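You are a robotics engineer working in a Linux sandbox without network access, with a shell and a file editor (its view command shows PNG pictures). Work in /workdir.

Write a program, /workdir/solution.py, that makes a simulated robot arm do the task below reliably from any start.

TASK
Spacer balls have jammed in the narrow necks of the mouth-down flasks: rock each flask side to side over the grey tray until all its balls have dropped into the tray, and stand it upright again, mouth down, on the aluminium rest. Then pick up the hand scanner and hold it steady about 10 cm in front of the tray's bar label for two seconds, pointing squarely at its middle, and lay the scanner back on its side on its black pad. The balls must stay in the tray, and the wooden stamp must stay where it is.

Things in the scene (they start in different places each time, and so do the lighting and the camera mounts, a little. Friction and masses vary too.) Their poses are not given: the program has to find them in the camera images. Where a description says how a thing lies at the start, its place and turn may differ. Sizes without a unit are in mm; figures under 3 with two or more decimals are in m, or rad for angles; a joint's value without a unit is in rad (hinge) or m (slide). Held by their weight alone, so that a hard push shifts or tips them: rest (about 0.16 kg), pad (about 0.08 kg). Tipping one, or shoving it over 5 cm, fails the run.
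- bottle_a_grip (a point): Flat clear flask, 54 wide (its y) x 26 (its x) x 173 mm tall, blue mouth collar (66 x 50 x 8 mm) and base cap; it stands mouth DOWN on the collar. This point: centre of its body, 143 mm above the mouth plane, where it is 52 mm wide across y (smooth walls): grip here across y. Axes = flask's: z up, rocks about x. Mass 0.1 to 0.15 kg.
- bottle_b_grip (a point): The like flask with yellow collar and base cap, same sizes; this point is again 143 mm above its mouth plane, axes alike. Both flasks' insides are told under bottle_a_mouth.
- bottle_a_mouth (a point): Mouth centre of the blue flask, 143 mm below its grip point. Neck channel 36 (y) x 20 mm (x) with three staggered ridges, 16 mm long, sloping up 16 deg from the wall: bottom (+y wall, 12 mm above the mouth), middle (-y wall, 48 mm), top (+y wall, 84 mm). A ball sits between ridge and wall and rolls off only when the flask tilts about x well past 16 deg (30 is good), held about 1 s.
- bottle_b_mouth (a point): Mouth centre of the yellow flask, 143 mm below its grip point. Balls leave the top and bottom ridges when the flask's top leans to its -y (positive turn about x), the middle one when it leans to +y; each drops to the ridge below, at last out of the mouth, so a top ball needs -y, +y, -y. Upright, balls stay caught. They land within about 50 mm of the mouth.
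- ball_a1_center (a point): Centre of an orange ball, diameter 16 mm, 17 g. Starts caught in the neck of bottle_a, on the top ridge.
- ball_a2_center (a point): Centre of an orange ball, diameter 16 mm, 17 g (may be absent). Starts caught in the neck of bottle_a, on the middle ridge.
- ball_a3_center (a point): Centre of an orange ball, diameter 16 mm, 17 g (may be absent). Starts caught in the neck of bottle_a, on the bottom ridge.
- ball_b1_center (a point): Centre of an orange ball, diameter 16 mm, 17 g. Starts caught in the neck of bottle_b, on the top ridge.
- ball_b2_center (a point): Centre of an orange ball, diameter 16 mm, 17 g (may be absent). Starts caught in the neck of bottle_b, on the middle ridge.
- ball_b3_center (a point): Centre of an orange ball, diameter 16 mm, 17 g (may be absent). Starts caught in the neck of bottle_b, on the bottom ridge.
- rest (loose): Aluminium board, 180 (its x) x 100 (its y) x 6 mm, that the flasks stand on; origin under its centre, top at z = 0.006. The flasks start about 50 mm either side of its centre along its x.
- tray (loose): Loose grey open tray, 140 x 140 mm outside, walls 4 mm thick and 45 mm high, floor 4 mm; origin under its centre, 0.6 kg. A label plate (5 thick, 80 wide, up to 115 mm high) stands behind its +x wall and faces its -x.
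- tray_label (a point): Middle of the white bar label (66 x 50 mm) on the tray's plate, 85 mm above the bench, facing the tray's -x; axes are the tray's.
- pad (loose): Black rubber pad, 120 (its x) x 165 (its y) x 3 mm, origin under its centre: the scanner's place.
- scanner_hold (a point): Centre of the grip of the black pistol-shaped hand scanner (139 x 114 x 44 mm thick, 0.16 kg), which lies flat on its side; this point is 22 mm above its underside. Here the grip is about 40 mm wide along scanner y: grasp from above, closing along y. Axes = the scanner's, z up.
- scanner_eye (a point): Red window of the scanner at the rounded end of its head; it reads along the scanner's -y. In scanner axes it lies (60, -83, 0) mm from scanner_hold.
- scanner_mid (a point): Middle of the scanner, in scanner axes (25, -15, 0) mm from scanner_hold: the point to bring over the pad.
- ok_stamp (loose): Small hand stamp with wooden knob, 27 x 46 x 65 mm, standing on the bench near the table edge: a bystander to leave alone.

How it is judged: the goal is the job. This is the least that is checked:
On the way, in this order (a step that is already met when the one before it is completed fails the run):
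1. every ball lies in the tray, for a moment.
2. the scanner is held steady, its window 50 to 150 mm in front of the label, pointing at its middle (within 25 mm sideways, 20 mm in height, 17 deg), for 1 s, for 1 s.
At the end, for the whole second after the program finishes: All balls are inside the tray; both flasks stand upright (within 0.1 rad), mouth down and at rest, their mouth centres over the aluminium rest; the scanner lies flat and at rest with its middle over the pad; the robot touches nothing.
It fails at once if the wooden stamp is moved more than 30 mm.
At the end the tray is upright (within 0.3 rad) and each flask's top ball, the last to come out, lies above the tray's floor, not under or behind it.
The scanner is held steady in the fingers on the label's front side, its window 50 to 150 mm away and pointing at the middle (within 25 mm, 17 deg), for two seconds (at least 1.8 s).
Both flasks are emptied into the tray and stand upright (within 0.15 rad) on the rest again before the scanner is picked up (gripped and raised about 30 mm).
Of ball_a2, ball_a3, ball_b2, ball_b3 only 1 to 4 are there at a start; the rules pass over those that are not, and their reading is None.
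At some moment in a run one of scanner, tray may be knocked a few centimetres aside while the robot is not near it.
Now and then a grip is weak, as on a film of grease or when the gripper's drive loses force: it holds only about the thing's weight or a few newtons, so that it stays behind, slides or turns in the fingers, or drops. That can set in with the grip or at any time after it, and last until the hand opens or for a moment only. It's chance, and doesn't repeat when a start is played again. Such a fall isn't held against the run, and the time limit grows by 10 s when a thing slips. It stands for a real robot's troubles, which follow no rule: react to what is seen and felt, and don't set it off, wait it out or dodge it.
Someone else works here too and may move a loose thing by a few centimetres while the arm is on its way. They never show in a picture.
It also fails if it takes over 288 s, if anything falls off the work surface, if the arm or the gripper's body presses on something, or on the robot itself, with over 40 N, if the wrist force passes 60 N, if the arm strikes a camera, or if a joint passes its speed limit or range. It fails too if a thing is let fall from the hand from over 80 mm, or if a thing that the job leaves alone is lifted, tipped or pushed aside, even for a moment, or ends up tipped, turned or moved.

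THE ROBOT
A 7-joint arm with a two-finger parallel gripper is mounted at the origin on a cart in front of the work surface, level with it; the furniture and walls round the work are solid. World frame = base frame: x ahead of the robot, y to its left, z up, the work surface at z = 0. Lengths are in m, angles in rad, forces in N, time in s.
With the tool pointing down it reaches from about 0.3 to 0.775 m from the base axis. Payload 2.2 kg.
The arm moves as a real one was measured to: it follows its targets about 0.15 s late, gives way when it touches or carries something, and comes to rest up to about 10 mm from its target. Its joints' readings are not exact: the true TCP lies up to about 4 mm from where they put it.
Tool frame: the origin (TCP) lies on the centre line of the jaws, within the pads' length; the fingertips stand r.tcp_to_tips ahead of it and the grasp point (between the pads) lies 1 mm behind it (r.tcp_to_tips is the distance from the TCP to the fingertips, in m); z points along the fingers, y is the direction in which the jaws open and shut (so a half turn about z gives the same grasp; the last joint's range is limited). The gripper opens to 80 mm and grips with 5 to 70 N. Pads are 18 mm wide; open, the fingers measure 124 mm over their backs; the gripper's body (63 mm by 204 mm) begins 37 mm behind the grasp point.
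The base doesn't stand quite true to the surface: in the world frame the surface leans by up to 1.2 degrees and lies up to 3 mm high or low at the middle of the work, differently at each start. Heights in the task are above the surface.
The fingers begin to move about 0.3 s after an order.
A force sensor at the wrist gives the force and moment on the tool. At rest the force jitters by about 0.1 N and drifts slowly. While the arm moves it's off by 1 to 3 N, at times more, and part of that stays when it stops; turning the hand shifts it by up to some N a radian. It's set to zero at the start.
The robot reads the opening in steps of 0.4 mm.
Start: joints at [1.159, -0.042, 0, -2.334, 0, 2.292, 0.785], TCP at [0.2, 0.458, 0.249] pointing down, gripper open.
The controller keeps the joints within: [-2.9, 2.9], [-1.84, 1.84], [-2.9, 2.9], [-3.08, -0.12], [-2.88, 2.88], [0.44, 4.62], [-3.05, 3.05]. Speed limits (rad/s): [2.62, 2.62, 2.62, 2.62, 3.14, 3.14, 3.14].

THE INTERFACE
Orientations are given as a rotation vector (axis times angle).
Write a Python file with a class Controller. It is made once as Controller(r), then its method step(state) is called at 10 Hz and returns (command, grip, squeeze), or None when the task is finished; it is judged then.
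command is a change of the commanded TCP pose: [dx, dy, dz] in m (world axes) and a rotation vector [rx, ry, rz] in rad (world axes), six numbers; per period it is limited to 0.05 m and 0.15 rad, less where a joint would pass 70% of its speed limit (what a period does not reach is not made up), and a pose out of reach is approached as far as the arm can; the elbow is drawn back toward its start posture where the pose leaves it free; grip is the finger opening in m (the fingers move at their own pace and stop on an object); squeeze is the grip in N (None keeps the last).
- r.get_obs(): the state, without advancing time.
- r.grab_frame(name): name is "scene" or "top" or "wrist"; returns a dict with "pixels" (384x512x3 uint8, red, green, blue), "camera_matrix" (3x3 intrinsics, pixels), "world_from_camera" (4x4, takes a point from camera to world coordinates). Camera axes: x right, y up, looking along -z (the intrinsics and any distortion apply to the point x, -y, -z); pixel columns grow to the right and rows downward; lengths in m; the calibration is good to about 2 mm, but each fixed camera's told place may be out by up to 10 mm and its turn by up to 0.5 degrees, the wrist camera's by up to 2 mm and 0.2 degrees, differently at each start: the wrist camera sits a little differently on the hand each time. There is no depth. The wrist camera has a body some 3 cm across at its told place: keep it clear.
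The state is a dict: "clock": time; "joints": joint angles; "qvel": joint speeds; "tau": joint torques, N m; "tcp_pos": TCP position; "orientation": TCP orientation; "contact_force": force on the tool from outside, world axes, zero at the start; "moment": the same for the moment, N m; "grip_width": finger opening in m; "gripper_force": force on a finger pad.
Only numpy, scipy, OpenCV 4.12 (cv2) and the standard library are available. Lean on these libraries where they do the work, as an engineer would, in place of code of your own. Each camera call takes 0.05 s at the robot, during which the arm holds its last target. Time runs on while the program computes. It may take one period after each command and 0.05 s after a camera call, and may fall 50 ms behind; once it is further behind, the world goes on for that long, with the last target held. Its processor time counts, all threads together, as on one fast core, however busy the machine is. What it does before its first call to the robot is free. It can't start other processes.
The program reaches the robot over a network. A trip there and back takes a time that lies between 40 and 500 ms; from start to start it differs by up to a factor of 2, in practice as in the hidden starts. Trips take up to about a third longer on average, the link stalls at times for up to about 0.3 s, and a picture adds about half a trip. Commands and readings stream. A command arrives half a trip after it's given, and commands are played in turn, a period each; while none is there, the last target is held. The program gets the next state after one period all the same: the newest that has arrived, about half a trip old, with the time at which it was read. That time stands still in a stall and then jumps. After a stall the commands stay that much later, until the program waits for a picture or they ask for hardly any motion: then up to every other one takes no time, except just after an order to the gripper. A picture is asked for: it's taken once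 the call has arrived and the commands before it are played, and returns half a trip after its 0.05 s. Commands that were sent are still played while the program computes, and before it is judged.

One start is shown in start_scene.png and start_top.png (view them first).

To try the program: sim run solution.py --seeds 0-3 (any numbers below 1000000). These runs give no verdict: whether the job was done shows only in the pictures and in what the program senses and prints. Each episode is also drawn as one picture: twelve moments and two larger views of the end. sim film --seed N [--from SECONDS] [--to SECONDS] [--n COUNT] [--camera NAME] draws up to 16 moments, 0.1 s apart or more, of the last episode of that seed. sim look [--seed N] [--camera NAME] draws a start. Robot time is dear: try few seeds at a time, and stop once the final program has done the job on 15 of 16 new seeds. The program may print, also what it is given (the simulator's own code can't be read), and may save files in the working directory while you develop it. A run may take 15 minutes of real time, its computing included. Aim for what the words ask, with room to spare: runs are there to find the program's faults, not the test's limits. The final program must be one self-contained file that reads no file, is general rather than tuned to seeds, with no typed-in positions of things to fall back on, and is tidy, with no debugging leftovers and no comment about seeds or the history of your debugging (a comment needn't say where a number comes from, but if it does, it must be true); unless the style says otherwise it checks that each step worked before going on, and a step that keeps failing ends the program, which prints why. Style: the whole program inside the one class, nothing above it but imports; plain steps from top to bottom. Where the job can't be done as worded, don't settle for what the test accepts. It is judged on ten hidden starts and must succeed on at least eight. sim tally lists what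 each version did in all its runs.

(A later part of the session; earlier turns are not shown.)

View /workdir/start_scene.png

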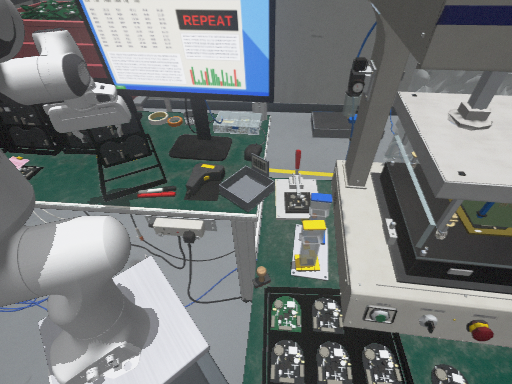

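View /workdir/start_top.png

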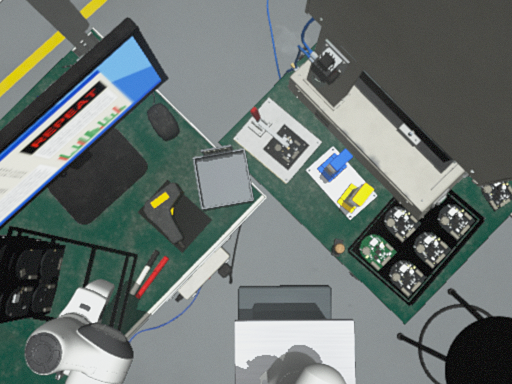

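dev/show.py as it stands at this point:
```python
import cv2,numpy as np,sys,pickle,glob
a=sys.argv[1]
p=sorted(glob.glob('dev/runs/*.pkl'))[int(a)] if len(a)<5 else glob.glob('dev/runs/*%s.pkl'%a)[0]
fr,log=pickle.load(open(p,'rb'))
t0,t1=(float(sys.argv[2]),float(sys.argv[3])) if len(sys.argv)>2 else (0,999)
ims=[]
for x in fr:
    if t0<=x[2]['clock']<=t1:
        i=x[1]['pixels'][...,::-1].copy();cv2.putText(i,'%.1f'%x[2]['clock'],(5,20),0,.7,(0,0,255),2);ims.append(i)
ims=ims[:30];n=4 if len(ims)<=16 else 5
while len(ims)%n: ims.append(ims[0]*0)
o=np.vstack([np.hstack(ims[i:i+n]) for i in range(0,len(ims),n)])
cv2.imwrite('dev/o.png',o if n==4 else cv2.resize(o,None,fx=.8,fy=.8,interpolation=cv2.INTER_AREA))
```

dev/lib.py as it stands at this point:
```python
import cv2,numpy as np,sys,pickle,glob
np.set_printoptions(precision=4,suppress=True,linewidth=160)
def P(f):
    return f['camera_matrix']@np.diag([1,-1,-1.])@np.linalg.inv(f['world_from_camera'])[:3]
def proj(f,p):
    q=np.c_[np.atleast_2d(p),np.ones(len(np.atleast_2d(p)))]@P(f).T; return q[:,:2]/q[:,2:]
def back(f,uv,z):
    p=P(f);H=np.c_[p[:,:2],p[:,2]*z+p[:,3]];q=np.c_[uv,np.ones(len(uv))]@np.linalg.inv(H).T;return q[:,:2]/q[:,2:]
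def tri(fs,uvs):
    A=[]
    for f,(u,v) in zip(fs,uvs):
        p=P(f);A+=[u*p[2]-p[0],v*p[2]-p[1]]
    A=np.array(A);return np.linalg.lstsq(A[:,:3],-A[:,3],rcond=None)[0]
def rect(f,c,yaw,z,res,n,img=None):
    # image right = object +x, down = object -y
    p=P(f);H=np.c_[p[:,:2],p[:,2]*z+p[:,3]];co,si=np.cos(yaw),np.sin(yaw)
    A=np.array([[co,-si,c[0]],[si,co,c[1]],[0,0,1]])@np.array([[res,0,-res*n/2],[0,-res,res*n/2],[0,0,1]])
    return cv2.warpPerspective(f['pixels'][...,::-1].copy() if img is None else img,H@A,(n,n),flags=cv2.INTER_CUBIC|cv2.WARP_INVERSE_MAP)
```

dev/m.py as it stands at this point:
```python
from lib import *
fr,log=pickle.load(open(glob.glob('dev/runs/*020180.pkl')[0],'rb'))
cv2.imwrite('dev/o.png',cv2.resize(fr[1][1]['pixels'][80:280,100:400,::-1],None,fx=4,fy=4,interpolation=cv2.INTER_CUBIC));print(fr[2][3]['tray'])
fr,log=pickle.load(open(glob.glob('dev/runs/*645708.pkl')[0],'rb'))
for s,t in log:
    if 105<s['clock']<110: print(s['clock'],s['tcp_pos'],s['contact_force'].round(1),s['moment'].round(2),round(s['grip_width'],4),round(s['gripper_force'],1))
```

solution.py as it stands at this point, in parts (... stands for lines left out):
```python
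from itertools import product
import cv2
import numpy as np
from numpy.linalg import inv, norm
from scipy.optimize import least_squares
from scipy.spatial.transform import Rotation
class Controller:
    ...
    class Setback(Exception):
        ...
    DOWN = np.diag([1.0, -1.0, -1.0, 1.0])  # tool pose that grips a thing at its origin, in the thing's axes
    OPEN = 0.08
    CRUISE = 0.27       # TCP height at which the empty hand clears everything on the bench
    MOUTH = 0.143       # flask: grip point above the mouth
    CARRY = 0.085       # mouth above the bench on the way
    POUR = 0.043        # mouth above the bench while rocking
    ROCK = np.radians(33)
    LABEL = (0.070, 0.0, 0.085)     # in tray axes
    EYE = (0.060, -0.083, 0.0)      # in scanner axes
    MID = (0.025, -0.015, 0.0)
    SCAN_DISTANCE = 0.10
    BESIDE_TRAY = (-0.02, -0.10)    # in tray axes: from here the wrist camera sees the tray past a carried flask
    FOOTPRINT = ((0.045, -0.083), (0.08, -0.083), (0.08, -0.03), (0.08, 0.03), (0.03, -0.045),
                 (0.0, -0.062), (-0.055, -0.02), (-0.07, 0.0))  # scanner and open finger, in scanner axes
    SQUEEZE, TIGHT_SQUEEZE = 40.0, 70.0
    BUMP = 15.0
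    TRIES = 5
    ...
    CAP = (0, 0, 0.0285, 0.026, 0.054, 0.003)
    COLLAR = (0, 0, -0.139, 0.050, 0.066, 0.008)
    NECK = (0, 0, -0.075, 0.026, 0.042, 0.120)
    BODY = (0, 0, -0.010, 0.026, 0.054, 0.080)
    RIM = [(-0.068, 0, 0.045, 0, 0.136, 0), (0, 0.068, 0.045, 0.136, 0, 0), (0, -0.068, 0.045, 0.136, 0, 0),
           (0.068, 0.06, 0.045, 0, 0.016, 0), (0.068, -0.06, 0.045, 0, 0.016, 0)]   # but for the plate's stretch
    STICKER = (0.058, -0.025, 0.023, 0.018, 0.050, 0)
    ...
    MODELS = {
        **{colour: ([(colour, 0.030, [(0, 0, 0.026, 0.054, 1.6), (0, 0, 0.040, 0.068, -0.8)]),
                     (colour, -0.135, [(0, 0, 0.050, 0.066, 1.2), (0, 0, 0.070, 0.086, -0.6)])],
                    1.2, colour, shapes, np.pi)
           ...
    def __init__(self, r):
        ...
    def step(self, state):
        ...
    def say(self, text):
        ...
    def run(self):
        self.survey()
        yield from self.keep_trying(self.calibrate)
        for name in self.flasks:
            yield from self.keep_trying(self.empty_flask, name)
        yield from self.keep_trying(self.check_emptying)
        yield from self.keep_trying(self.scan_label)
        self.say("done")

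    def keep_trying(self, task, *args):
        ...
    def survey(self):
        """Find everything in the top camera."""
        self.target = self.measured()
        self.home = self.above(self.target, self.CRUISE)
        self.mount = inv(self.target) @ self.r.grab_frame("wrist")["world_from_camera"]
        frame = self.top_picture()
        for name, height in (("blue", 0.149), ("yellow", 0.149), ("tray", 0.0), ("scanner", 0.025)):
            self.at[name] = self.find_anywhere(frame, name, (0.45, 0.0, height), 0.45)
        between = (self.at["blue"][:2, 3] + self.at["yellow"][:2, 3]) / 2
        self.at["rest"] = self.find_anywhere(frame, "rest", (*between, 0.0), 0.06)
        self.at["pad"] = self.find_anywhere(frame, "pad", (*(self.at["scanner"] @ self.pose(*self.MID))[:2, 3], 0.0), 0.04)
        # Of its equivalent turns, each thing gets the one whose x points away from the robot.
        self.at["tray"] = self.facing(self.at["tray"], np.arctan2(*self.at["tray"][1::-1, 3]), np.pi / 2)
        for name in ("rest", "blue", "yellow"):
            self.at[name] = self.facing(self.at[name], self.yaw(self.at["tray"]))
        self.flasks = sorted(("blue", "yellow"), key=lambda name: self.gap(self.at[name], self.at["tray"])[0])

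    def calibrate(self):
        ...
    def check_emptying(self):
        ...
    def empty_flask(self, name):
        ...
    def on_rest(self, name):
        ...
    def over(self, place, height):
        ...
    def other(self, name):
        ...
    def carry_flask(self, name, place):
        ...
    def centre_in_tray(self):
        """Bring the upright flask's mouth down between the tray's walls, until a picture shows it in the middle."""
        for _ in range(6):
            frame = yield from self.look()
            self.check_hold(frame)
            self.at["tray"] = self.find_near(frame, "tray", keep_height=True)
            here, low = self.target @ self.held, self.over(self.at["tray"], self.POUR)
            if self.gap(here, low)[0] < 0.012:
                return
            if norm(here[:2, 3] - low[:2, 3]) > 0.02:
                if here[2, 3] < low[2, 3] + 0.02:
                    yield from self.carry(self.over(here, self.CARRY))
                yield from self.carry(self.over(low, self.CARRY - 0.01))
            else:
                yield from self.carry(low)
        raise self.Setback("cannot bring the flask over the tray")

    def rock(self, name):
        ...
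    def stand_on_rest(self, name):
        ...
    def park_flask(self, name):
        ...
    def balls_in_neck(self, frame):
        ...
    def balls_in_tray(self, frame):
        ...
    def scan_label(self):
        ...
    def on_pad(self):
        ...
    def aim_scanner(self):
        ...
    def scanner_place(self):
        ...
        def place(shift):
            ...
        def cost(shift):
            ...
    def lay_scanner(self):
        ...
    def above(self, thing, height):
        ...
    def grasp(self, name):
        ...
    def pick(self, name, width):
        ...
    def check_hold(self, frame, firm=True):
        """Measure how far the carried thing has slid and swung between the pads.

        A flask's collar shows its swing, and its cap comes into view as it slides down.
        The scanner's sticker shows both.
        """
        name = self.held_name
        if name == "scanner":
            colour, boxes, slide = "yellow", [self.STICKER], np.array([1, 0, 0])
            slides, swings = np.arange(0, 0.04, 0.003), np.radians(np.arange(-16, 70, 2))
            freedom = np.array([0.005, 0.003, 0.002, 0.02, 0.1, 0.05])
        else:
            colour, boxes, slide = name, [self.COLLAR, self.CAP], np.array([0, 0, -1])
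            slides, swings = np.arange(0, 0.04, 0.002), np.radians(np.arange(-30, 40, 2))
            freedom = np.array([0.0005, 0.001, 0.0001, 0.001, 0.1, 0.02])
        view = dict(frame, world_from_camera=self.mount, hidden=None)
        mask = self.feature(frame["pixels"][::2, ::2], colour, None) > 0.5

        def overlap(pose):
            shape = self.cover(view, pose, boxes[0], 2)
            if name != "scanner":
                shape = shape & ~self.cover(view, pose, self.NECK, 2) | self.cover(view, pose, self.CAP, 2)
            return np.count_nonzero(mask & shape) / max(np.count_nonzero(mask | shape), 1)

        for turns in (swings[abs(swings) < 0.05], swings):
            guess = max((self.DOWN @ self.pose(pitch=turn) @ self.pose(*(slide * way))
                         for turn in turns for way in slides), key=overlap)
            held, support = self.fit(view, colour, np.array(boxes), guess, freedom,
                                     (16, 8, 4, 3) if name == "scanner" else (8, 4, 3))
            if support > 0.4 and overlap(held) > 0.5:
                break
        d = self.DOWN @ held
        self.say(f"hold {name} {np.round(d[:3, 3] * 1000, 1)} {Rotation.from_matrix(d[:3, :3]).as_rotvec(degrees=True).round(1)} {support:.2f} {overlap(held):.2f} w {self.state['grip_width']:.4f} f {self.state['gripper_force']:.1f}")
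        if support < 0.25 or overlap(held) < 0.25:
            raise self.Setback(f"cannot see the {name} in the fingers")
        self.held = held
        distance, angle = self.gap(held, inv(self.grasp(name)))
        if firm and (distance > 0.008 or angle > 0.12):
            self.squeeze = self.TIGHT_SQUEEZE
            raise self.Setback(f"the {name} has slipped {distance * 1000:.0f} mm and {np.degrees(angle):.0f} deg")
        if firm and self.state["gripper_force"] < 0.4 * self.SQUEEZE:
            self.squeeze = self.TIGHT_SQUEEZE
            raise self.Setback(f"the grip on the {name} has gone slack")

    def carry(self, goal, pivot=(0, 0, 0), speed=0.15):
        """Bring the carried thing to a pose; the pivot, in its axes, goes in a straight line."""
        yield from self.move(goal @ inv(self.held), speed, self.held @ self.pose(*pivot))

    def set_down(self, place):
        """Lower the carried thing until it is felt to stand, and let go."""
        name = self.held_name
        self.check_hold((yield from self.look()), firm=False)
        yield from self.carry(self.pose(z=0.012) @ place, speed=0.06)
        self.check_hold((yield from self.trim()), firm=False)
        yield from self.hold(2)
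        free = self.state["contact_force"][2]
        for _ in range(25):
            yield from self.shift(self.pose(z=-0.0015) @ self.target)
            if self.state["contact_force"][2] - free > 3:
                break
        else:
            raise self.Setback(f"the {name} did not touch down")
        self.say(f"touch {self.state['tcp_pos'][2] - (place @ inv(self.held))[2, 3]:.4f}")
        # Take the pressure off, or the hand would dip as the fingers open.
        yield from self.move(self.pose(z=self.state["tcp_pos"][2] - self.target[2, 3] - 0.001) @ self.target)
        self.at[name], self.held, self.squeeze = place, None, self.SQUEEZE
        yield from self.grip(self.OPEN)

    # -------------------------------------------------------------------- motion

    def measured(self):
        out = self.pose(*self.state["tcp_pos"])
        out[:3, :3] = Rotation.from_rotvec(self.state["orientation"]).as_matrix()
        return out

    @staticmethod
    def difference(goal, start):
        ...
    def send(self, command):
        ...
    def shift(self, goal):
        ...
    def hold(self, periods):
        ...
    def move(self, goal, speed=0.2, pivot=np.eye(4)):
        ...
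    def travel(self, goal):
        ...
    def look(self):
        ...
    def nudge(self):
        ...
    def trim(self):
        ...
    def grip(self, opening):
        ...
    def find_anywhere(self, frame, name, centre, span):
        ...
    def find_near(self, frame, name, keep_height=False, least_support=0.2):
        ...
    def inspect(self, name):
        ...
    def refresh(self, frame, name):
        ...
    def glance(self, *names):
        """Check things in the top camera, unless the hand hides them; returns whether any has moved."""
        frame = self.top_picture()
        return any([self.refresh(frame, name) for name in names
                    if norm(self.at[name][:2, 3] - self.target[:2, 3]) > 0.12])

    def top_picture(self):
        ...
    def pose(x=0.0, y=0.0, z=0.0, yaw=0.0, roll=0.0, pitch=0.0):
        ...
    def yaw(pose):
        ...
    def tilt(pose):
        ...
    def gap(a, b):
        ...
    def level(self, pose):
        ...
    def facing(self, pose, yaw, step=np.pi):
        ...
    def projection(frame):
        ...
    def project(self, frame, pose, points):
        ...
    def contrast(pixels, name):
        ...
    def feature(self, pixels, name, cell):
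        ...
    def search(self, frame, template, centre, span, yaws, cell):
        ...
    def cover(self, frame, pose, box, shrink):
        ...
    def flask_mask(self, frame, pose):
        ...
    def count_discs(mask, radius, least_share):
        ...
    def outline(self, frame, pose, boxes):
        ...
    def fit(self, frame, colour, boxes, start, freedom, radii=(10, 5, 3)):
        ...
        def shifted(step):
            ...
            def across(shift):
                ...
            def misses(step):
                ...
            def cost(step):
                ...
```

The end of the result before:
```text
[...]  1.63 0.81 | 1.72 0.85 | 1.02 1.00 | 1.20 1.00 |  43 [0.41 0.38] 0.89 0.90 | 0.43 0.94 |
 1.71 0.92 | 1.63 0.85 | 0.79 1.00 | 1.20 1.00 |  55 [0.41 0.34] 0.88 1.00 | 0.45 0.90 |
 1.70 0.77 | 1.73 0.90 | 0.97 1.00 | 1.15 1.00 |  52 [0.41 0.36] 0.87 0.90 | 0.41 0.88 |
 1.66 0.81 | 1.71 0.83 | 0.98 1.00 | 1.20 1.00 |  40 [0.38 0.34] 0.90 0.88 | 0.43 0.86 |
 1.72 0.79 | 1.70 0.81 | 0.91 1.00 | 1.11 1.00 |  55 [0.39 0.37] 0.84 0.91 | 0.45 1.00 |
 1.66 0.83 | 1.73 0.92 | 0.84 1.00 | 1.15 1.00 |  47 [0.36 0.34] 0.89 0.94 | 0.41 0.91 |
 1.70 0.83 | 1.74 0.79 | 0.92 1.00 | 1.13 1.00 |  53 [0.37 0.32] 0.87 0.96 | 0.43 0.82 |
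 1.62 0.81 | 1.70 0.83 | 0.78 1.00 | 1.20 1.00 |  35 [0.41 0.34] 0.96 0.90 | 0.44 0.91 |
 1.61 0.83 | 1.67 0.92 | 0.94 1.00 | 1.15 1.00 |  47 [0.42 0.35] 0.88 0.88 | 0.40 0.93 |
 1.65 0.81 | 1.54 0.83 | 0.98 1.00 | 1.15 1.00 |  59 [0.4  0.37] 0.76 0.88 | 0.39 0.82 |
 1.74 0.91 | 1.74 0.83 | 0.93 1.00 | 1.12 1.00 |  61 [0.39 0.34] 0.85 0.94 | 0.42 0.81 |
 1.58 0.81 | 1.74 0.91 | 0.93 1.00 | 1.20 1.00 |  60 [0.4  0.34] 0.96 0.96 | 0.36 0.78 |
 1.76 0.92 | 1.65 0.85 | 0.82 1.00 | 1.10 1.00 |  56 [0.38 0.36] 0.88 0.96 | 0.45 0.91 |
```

```bash
cd /workdir; cat > dev/e9.py <<'E'
exec(open('dev/ed.py').read())
rep('''        for _ in range(6):
            frame = yield from self.look()''','''        for tolerance in np.linspace(0.012, 0.025, 6):
            frame = yield from self.look()''')
rep("if self.gap(here, low)[0] < 0.012:","if self.gap(here, low)[0] < tolerance:")
rep('''        self.survey()
''','''        self.target = self.measured()
        self.home = self.above(self.target, self.CRUISE)
        self.mount = inv(self.target) @ self.r.grab_frame("wrist")["world_from_camera"]
        yield from self.keep_trying(self.survey)
''')
between('''        """Find everything in the top camera."""''','''        frame = self.top_picture()''','''        """Find everything in the top camera."""
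        yield from self.hold(1)
''')
save()
E
python3 dev/e9.py; mv dev/runs/* dev/old
cat > dev/inj.txt <<'E'

_W = Controller
class Controller(_W):
    """test harness: each fault = (held thing, trigger, extra opening, periods or None=until the hand opens)"""
    faults = FAULTS
    cur=None; n=0
    def step(s,st):
        out=super().step(st)
        if out is None: return out
        s.n = s.n+1 if s.held is not None else 0
        if s.cur is None and s.faults and s.held is not None:
            kind,trig,extra,per=s.faults[0]
            if (kind=='scanner')==(s.held_name=='scanner') and eval(trig):
                s.cur=[s.held_width+extra,per or 10**6]; s.faults=s.faults[1:]; s.say('INJECT %s'%trig)
        if s.cur:
            s.cur[1]-=1
            if s.cur[1]<0 or out[1]>.07: s.cur=None
            else: out=(out[0],s.cur[0],5)
        return out
E
cat > dev/inj.sh <<'E'
cd /workdir; (cat solution.py dev/wrap.txt; echo "FAULTS=$2"; cat dev/inj.txt) > dev/w$1.py; sim run dev/w$1.py --seeds $1-$1
E
bash dev/inj.sh 13 "[('flask','s.target[2,2]>-.85',.0003,None),('scanner','s.n>45',-.0002,None)]" > dev/i1.log &
bash dev/inj.sh 14 "[('flask','s.n>0',.0003,None),('scanner','s.n>0',.001,None)]" > dev/i2.log &
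bash dev/inj.sh 11 "[('flask','s.n>45',.0003,None),('scanner','s.n>32',.02,6)]" > dev/i3.log &
wait; cat dev/i?.log
```

```text
seed 13: ran (64.41 s, 0.83 s of it while the program computed)
  peaks (forces smoothed over 0.04 s; joint_speed as a share of its limit): {'wrist_N': 4.5, 'joint_speed': 0.23}; upsets: ['tray was moved 32 mm at 3.8 s', 'scanner knocked at 38.2 s']
  printed:
    id 1799224590399244
       6.9 s  setback: the tray has moved
      30.1 s  INJECT s.target[2,2]>-.85
      31.4 s  setback: the grip on the blue has gone slack
      40.1 s  setback: the blue did not touch down
      47.9 s  setback: the blue did not touch down
      56.0 s  setback: the blue did not touch down
      62.8 s  setback: the blue did not touch down
      62.8 s  giving up: empty_flask keeps failing: the blue did not touch down
seed 13 drawn, picture: /workdir/pics/film_52_13.png
1 run
seed 14: ran (168.31 s, 2.36 s of it while the program computed)
  peaks (forces smoothed over 0.04 s; joint_speed as a share of its limit): {'wrist_N': 6.95, 'joint_speed': 0.37}; upsets: ['tray knocked at 37.6 s']
  printed:
    id 1799224590296589
      12.8 s  INJECT s.n>0
      14.0 s  setback: the yellow has slipped 20 mm and 1 deg
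      20.1 s  setback: the yellow did not touch down
      67.2 s  the yellow flask is empty and back on the rest
     112.2 s  the blue flask is empty and back on the rest
     115.0 s  3 of 3 balls are in the tray
     123.5 s  INJECT s.n>0
     124.7 s  setback: the scanner has slipped 2 mm and 12 deg
     153.1 s  window held 3 mm and 0.2 deg from its mark
     166.6 s  done
seed 14 drawn, picture: /workdir/pics/film_51_14.png
1 run
seed 11: ran (48.05 s, 0.51 s of it while the program computed)
  peaks (forces smoothed over 0.04 s; joint_speed as a share of its limit): {'wrist_N': 3.35, 'joint_speed': 0.28}; upsets: ['tray knocked at 18.4 s']
  printed:
    id 1799224590857690
      19.5 s  INJECT s.n>45
      20.5 s  setback: the yellow has slipped 16 mm and 1 deg
      27.3 s  setback: the yellow did not touch down
      32.9 s  setback: the yellow did not touch down
      39.7 s  setback: the yellow did not touch down
      46.4 s  setback: the yellow did not touch down
      46.4 s  giving up: empty_flask keeps failing: the yellow did not touch down
seed 11 drawn, picture: /workdir/pics/film_53_11.png
1 run
```

```bash
cd /workdir; awk '$1>29 && $1<50' dev/runs/*399244.txt; echo; awk '$1>12 && $1<28' dev/runs/*296589.txt;awk '$1>123 && $1<135' dev/runs/*296589.txt; python3 dev/show.py 399244 30 50; cat > dev/m.py <<'E'
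from lib import *
fr,log=pickle.load(open(glob.glob('dev/runs/*399244.pkl')[0],'rb'))
for s,t in log[::2]:
    if 29<s['clock']<41: print(s['clock'],s['tcp_pos'],t[2,3].round(4),s['contact_force'].round(1),round(s['grip_width'],4),round(s['gripper_force'],1))
E
python3 dev/m.py
```

View /workdir/dev/o.png

```text
  30.1 INJECT s.target[2,2]>-.85
  31.4 hold blue [-0.5 -3.7 -4. ] [-0.   0.8 -0.6] 0.74 0.70 w 0.0522 f 2.0
  31.4 setback: the grip on the blue has gone slack
  33.5 hold blue [  0.3  -1.9 -16. ] [-0.1  1.  -0.3] 0.68 0.87 w 0.0522 f 0.8
  34.7 err [ -1.3   0.7   2.8 -16.   -7.  -20.9]
  35.8 err [-1.2 -1.2  2.6 -4.9 -2.6  0.3]
  36.9 trimmed [-1.6 -0.2 -0.2 -0.7  3.1  0.7]
  36.9 hold blue [  0.4  -1.8 -16. ] [-0.1  0.8 -0.3] 0.70 0.88 w 0.0522 f 0.8
  40.1 setback: the blue did not touch down
  41.2 hold blue [ -0.2  -1.4 -20. ] [-0.  -0.1 -0.4] 0.53 0.90 w 0.0522 f 0.8
  42.5 err [ 3.6  0.8 -3.8 -1.2 20.8 14.4]
  43.6 err [-0.8 -0.3 -0.3 -0.8 18.9 11.8]
  44.7 trimmed [-0.  -0.1 -0.4  3.1  4.7 -1.9]
  44.7 hold blue [ -0.3  -1.5 -20. ] [-0.  -0.1 -0.4] 0.54 0.89 w 0.0522 f 0.8
  47.9 setback: the blue did not touch down
  49.1 hold blue [-0.2 -0.5 -8. ] [-0.   0.3 -0.1] 0.50 0.82 w 0.0522 f 0.8

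  12.8 INJECT s.n>0
  14.0 hold yellow [  0.3  -0.6 -20. ] [-0.   1.1  0.3] 0.72 0.92 w 0.0522 f 0.4
  14.0 setback: the yellow has slipped 20 mm and 1 deg
  14.7 hold yellow [  0.3  -0.6 -20. ] [-0.   1.2  0.4] 0.71 0.91 w 0.0522 f 0.5
  16.1 err [-4.9  0.8  6.9  7.2 28.7 23.4]
  17.1 trimmed [-0.8  0.2 -0.2  0.9 -0.8  0.6]
  17.1 hold yellow [  0.5  -0.7 -20. ] [-0.1  0.8  0.4] 0.70 0.89 w 0.0522 f 0.7
  20.1 setback: the yellow did not touch down
  20.3 hold yellow [-0.1 -1.4 -2. ] [-0.   0.  -0.1] 0.70 0.67 w 0.0522 f 0.2
  21.7 err [ -1.7  -1.1  -1.5 -18.1   2.5   4.7]
  22.6 trimmed [ -1.   -0.6  -1.1 -12.4  -0.1  -2.8]
  22.6 hold yellow [  0.1  -0.7 -12. ] [0.  1.6 0.1] 0.67 0.89 w 0.0522 f 0.2
  23.9 touch 0.0007
  26.9 see yellow w [536.4 -75.2 146.9] [-0.6  0.3 50.7] 1.52 0.70
 123.5 INJECT s.n>0
 124.7 hold scanner [ 9.6  0.3 -1.5] [ 0.2 12.3  0.4] 1.00 0.98 w 0.0431 f 2.3
 124.7 setback: the scanner has slipped 2 mm and 12 deg
 127.1 hold scanner [18.8 -1.3 -0.5] [ 0.1  1.5 -0.5] 0.42 0.55 w 0.0431 f 1.9
 128.8 err [ -1.2  -2.4   1.5 -31.2  15.    9.1]
 129.8 err [-1.2 -1.2  1.9 -3.   0.3  0.6]
 130.7 trimmed [-1.  -0.7  2.2  1.   0.6 -1.2]
 130.7 hold scanner [ 9.4  0.3 -1.7] [ 0.  11.7 -0.6] 1.00 0.99 w 0.0431 f 1.9
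 132.7 touch -0.0008
29.1333 [0.5469 0.173  0.1866] 0.1887 [ 0.4  0.3 -1.6] 0.0518 39.9
29.35 [0.5469 0.173  0.1867] 0.1881 [ 0.3  0.2 -1.8] 0.0518 39.9
29.55 [0.5473 0.1716 0.1866] 0.1853 [ 0.4  0.2 -1.9] 0.0518 39.9
29.7417 [0.5509 0.1656 0.1876] 0.1791 [ 0.  2. -0.] 0.0518 39.9
29.875 [0.557  0.1545 0.1875] 0.1713 [ 0.7  1.9 -1.6] 0.0518 39.9
30.1583 [0.5731 0.1244 0.1793] 0.1658 [ 0.6 -0.3 -2.4] 0.0518 39.9
30.35 [0.5831 0.1119 0.1699] 0.1651 [ 0.8 -0.7 -2. ] 0.0518 39.9
30.5583 [0.5914 0.1047 0.1619] 0.1651 [ 1.6 -0.7 -2. ] 0.0522 5.0
30.75 [0.5952 0.1047 0.16  ] 0.1651 [ 0.9 -1.4 -1.4] 0.0522 5.0
30.8917 [0.5957 0.107  0.1613] 0.1651 [ 0.6 -0.2 -1.9] 0.0522 5.0
31.0833 [0.5958 0.1078 0.1619] 0.1651 [ 1.  -0.7 -1.6] 0.0522 5.0
31.3167 [0.5959 0.1077 0.1625] 0.1651 [ 0.9 -0.3 -1.3] 0.0522 2.2
32.025 [0.5959 0.1085 0.163 ] 0.1657 [ 1.1 -0.6 -1.1] 0.0522 2.0
32.225 [0.5959 0.1086 0.163 ] 0.1705 [ 0.9 -0.4 -1.2] 0.0522 2.0
32.4167 [0.5958 0.1091 0.1631] 0.177 [ 1.3 -0.7 -1.1] 0.0522 2.1
32.65 [0.5955 0.1157 0.1648] 0.1816 [ 1.2 -1.2 -1.6] 0.0522 2.2
32.8083 [0.5932 0.125  0.169 ] 0.1831 [ 1.1 -0.5 -1.5] 0.0522 2.1
33.0417 [0.58   0.1455 0.1766] 0.1828 [0.9 0.8 0.7] 0.0522 2.0
33.25 [0.5668 0.156  0.178 ] 0.1827 [-0.4  0.9 -1.3] 0.0522 1.1
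33.45 [0.5588 0.1609 0.1773] 0.1827 [-0.8  0.6 -1.7] 0.0522 0.8
34.125 [0.5581 0.158  0.1777] 0.1809 [ 0.5  0.3 -1.4] 0.0522 0.8
34.2917 [0.5582 0.1578 0.1777] 0.1757 [ 0.3  0.6 -1.7] 0.0522 0.8
34.4417 [0.5582 0.1577 0.1777] 0.1757 [ 0.3  0.7 -1.4] 0.0522 0.8
34.6917 [0.5571 0.1556 0.1749] 0.1757 [ 0.1  0.5 -1.7] 0.0522 0.8
35.4 [0.5565 0.1544 0.1728] 0.1757 [ 0.2  0.4 -1.7] 0.0522 0.8
35.6083 [0.5565 0.1544 0.1728] 0.1757 [ 0.5  0.4 -2.1] 0.0522 0.8
35.8167 [0.5564 0.1555 0.1729] 0.1757 [ 0.4  0.5 -1.4] 0.0522 0.8
36.5167 [0.5563 0.1563 0.173 ] 0.1757 [ 0.7  0.5 -1.7] 0.0522 0.8
36.725 [0.5564 0.1562 0.1731] 0.1757 [ 0.1  0.4 -2. ] 0.0522 0.8
36.9333 [0.557  0.1557 0.1751] 0.1757 [ 0.2  0.8 -1.9] 0.0522 0.8
37.5167 [0.5566 0.1554 0.1758] 0.1757 [ 0.5  0.8 -1.8] 0.0522 0.8
37.75 [0.5566 0.1554 0.1758] 0.1727 [ 0.3  0.4 -1.4] 0.0522 0.8
37.9667 [0.5566 0.1554 0.1758] 0.1697 [ 0.1  0.6 -1.5] 0.0522 0.8
38.1583 [0.5555 0.155  0.1748] 0.1667 [ 0.4  0.4 -2. ] 0.0522 0.8
38.35 [0.5542 0.1546 0.1731] 0.1637 [ 0.4  0.6 -1.6] 0.0522 0.8
38.5833 [0.553  0.1541 0.1711] 0.1607 [ 0.4  0.4 -1.4] 0.0522 0.8
38.775 [0.552  0.1538 0.1695] 0.1577 [ 0.6  0.3 -1. ] 0.0522 0.8
38.9083 [0.5513 0.1536 0.1683] 0.1547 [ 1.   0.5 -1.4] 0.0522 0.8
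39.1833 [0.551  0.1534 0.1644] 0.1517 [-0.1  0.9 -1.7] 0.0522 0.8
39.35 [0.5511 0.1535 0.1617] 0.1487 [ 0.5  0.8 -2.2] 0.0522 0.8
39.5833 [0.5519 0.1537 0.1605] 0.1457 [0.9 0.7 0.5] 0.0522 0.7
39.775 [0.552  0.1537 0.1591] 0.1427 [0.1 0.7 0.7] 0.0522 0.7
39.9833 [0.5518 0.1536 0.1567] 0.1397 [0.1 0.4 0.6] 0.0522 0.7
40.1667 [0.5518 0.1536 0.1537] 0.1404 [0.5 0.6 0.8] 0.0522 0.7
40.3667 [0.5518 0.1536 0.1507] 0.1556 [0.9 0.7 0.7] 0.0522 0.7
40.5667 [0.5519 0.1536 0.1479] 0.1773 [0.4 0.2 1.1] 0.0522 0.7
40.775 [0.552  0.1533 0.1477] 0.1926 [-0.1  0.7 -1.4] 0.0522 0.5
40.975 [0.5538 0.1502 0.1592] 0.1947 [ 2.1  1.  -2.5] 0.0522 1.2
```

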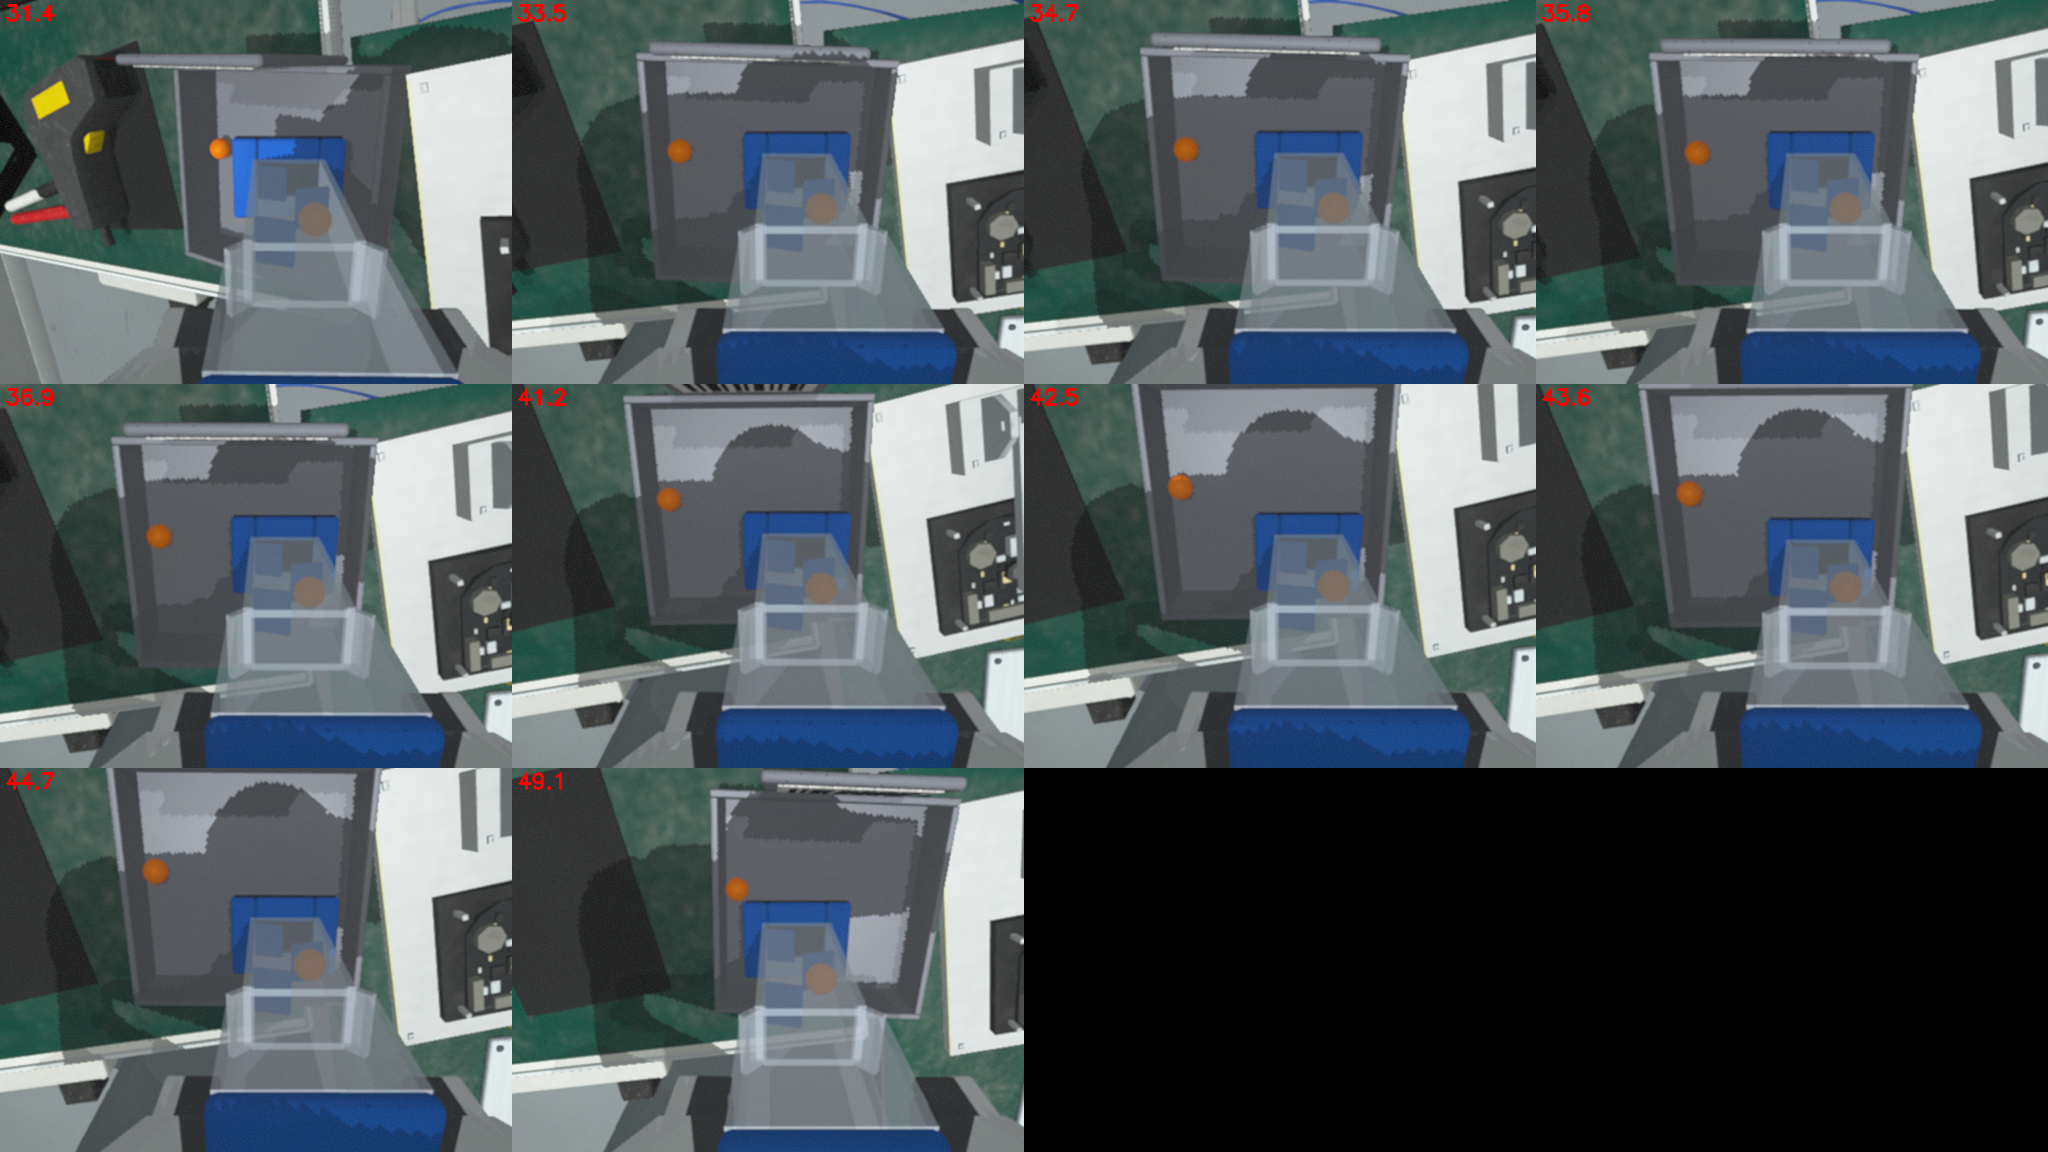

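```bash
cd /workdir; cat > dev/e10.py <<'E'
exec(open('dev/ed.py').read())
between("    def set_down","        self.at[name], self.held, self.squeeze = place",'''    def set_down(self, place):
        """Lower the carried thing until it stands, and let go."""
        name = self.held_name
        self.check_hold((yield from self.look()), firm=False)
        yield from self.carry(self.pose(z=0.012) @ place, speed=0.06)
        self.check_hold((yield from self.trim()), firm=False)
        yield from self.hold(2)
        # In a weak grip the thing slides up through the fingers and no touch is felt: hence the lowest height.
        free, lowest = self.state["contact_force"][2], (place @ inv(self.held))[2, 3] - 0.005
        for _ in range(35):
            yield from self.shift(self.pose(z=-0.0015) @ self.target)
            if self.state["contact_force"][2] - free > 3 or self.state["tcp_pos"][2] < lowest:
                break
        self.say(f"touch {self.state['tcp_pos'][2] - lowest - 0.005:.4f} {self.state['contact_force'][2] - free:.1f}")
        # Take the pressure off, or the hand would dip as the fingers open.
        yield from self.move(self.pose(z=self.state["tcp_pos"][2] - self.target[2, 3] - 0.001) @ self.target)
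        self.check_hold((yield from self.look()), firm=False)
        standing = self.tcp @ self.held
        self.say(f"touch standing {standing[2, 3] - place[2, 3]:.4f} {self.tilt(standing):.3f}")
        if standing[2, 3] - place[2, 3] > (0.02 if name == "scanner" else 0.011) or self.tilt(standing) > 0.17:
            yield from self.move(self.pose(z=0.02) @ self.target)
            raise self.Setback(f"the {name} has not come down flat")
''')
rep('''            freedom = np.array([0.005, 0.003, 0.002, 0.02, 0.1, 0.05])
''','''            freedom, good = np.array([0.005, 0.003, 0.002, 0.02, 0.1, 0.05]), 0.9
''')
rep('''            freedom = np.array([0.0005, 0.001, 0.0001, 0.001, 0.1, 0.02])
''','''            freedom, good = np.array([0.0005, 0.001, 0.0001, 0.001, 0.1, 0.02]), 0.55
''')
rep("overlap(held) > 0.5:","overlap(held) > good:")
save()
E
python3 dev/e10.py; mv dev/runs/* dev/old
bash dev/inj.sh 13 "[('flask','s.target[2,2]>-.85',.0003,None),('scanner','s.n>45',-.0002,None)]" > dev/i1.log &
bash dev/inj.sh 11 "[('flask','s.n>45',.0003,None),('scanner','s.n>22',.02,6)]" > dev/i2.log &
bash dev/inj.sh 16 "[('flask','s.n>20',.02,6),('flask','len(s.emptied)==2 and s.n>5',.0003,None),('scanner','s.n>70',.002,None)]" > dev/i3.log &
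bash dev/inj.sh 17 "[('flask','s.target[2,2]>-.85',.01,4)]" > dev/i4.log &
wait; cat dev/i?.log
```

```text
seed 13: ran (200.9 s, 3.74 s of it while the program computed)
  peaks (forces smoothed over 0.04 s; joint_speed as a share of its limit): {'wrist_N': 9.62, 'joint_speed': 0.7}; upsets: ['tray was moved 32 mm at 3.9 s', 'scanner knocked at 38.2 s']
  printed:
    id 1799225025495803
       6.9 s  setback: the tray has moved
      30.1 s  INJECT s.target[2,2]>-.85
      31.4 s  setback: the grip on the blue has gone slack
      89.1 s  the blue flask is empty and back on the rest
     139.5 s  the yellow flask is empty and back on the rest
     142.3 s  3 of 3 balls are in the tray
     142.3 s  the scanner is 86 mm and 11 deg from where it was last seen
     158.6 s  INJECT s.n>45
     161.7 s  setback: the scanner has slipped 2 mm and 15 deg
     181.5 s  setback: cannot see the scanner
     187.3 s  setback: cannot see the scanner
     192.9 s  setback: cannot see the scanner
     198.9 s  setback: cannot see the scanner
     198.9 s  giving up: scan_label keeps failing: cannot see the scanner
seed 13 drawn, picture: /workdir/pics/film_55_13.png
1 run
seed 11: ran (176.24 s, 2.15 s of it while the program computed)
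  peaks (forces smoothed over 0.04 s; joint_speed as a share of its limit): {'wrist_N': 7.99, 'joint_speed': 0.43}; upsets: ['tray knocked at 18.4 s']
  printed:
    id 1799225025264121
      19.6 s  INJECT s.n>45
      20.5 s  setback: the yellow has slipped 14 mm and 1 deg
      72.6 s  the yellow flask is empty and back on the rest
     120.1 s  the blue flask is empty and back on the rest
     123.0 s  5 of 5 balls are in the tray
     123.0 s  the scanner is 11 mm and 8 deg from where it was last seen
     135.3 s  INJECT s.n>22
     135.4 s  setback: the scanner has slipped 5 mm and 24 deg
     137.5 s  setback: the scanner has left the fingers
     160.0 s  window held 1 mm and 0.4 deg from its mark
     174.3 s  done
seed 11 drawn, picture: /workdir/pics/film_57_11.png
1 run
seed 16: ran (148.14 s, 2.22 s of it while the program computed)
  peaks (forces smoothed over 0.04 s; joint_speed as a share of its limit): {'wrist_N': 5.52, 'joint_speed': 0.38}; upsets: ['tray was moved 20 mm at 3.5 s']
  printed:
    id 1799225026247284
       6.6 s  setback: the tray has moved
      20.8 s  INJECT s.n>20
      21.3 s  setback: cannot see the yellow in the fingers
      22.7 s  setback: cannot see the yellow in the fingers
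      23.4 s  setback: the yellow has left the fingers
      68.3 s  the yellow flask is empty and back on the rest
     102.2 s  INJECT len(s.emptied)==2 and s.n>5
     115.7 s  the blue flask is empty and back on the rest
     118.5 s  4 of 4 balls are in the tray
     137.4 s  INJECT s.n>70
     139.3 s  setback: cannot see the scanner in the fingers
     143.2 s  setback: cannot see the scanner in the fingers
     144.2 s  setback: cannot see the scanner in the fingers
     145.3 s  setback: cannot see the scanner in the fingers
     146.3 s  setback: cannot see the scanner in the fingers
     146.3 s  giving up: scan_label keeps failing: cannot see the scanner in the fingers
seed 16 drawn, picture: /workdir/pics/film_54_16.png
1 run
seed 17: ran (159.32 s, 2.95 s of it while the program computed)
  peaks (forces smoothed over 0.04 s; joint_speed as a share of its limit): {'wrist_N': 6.94, 'joint_speed': 0.42}; upsets: ['tray knocked at 34.6 s']
  printed:
    id 1799225026545532
      22.8 s  INJECT s.target[2,2]>-.85
      24.1 s  setback: the blue has slipped 16 mm and 2 deg
      77.4 s  the blue flask is empty and back on the rest
     122.3 s  the yellow flask is empty and back on the rest
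     124.8 s  3 of 3 balls are in the tray
     144.4 s  window held 2 mm and 0.9 deg from its mark
     157.4 s  done
seed 17 drawn, picture: /workdir/pics/film_56_17.png
1 run
```

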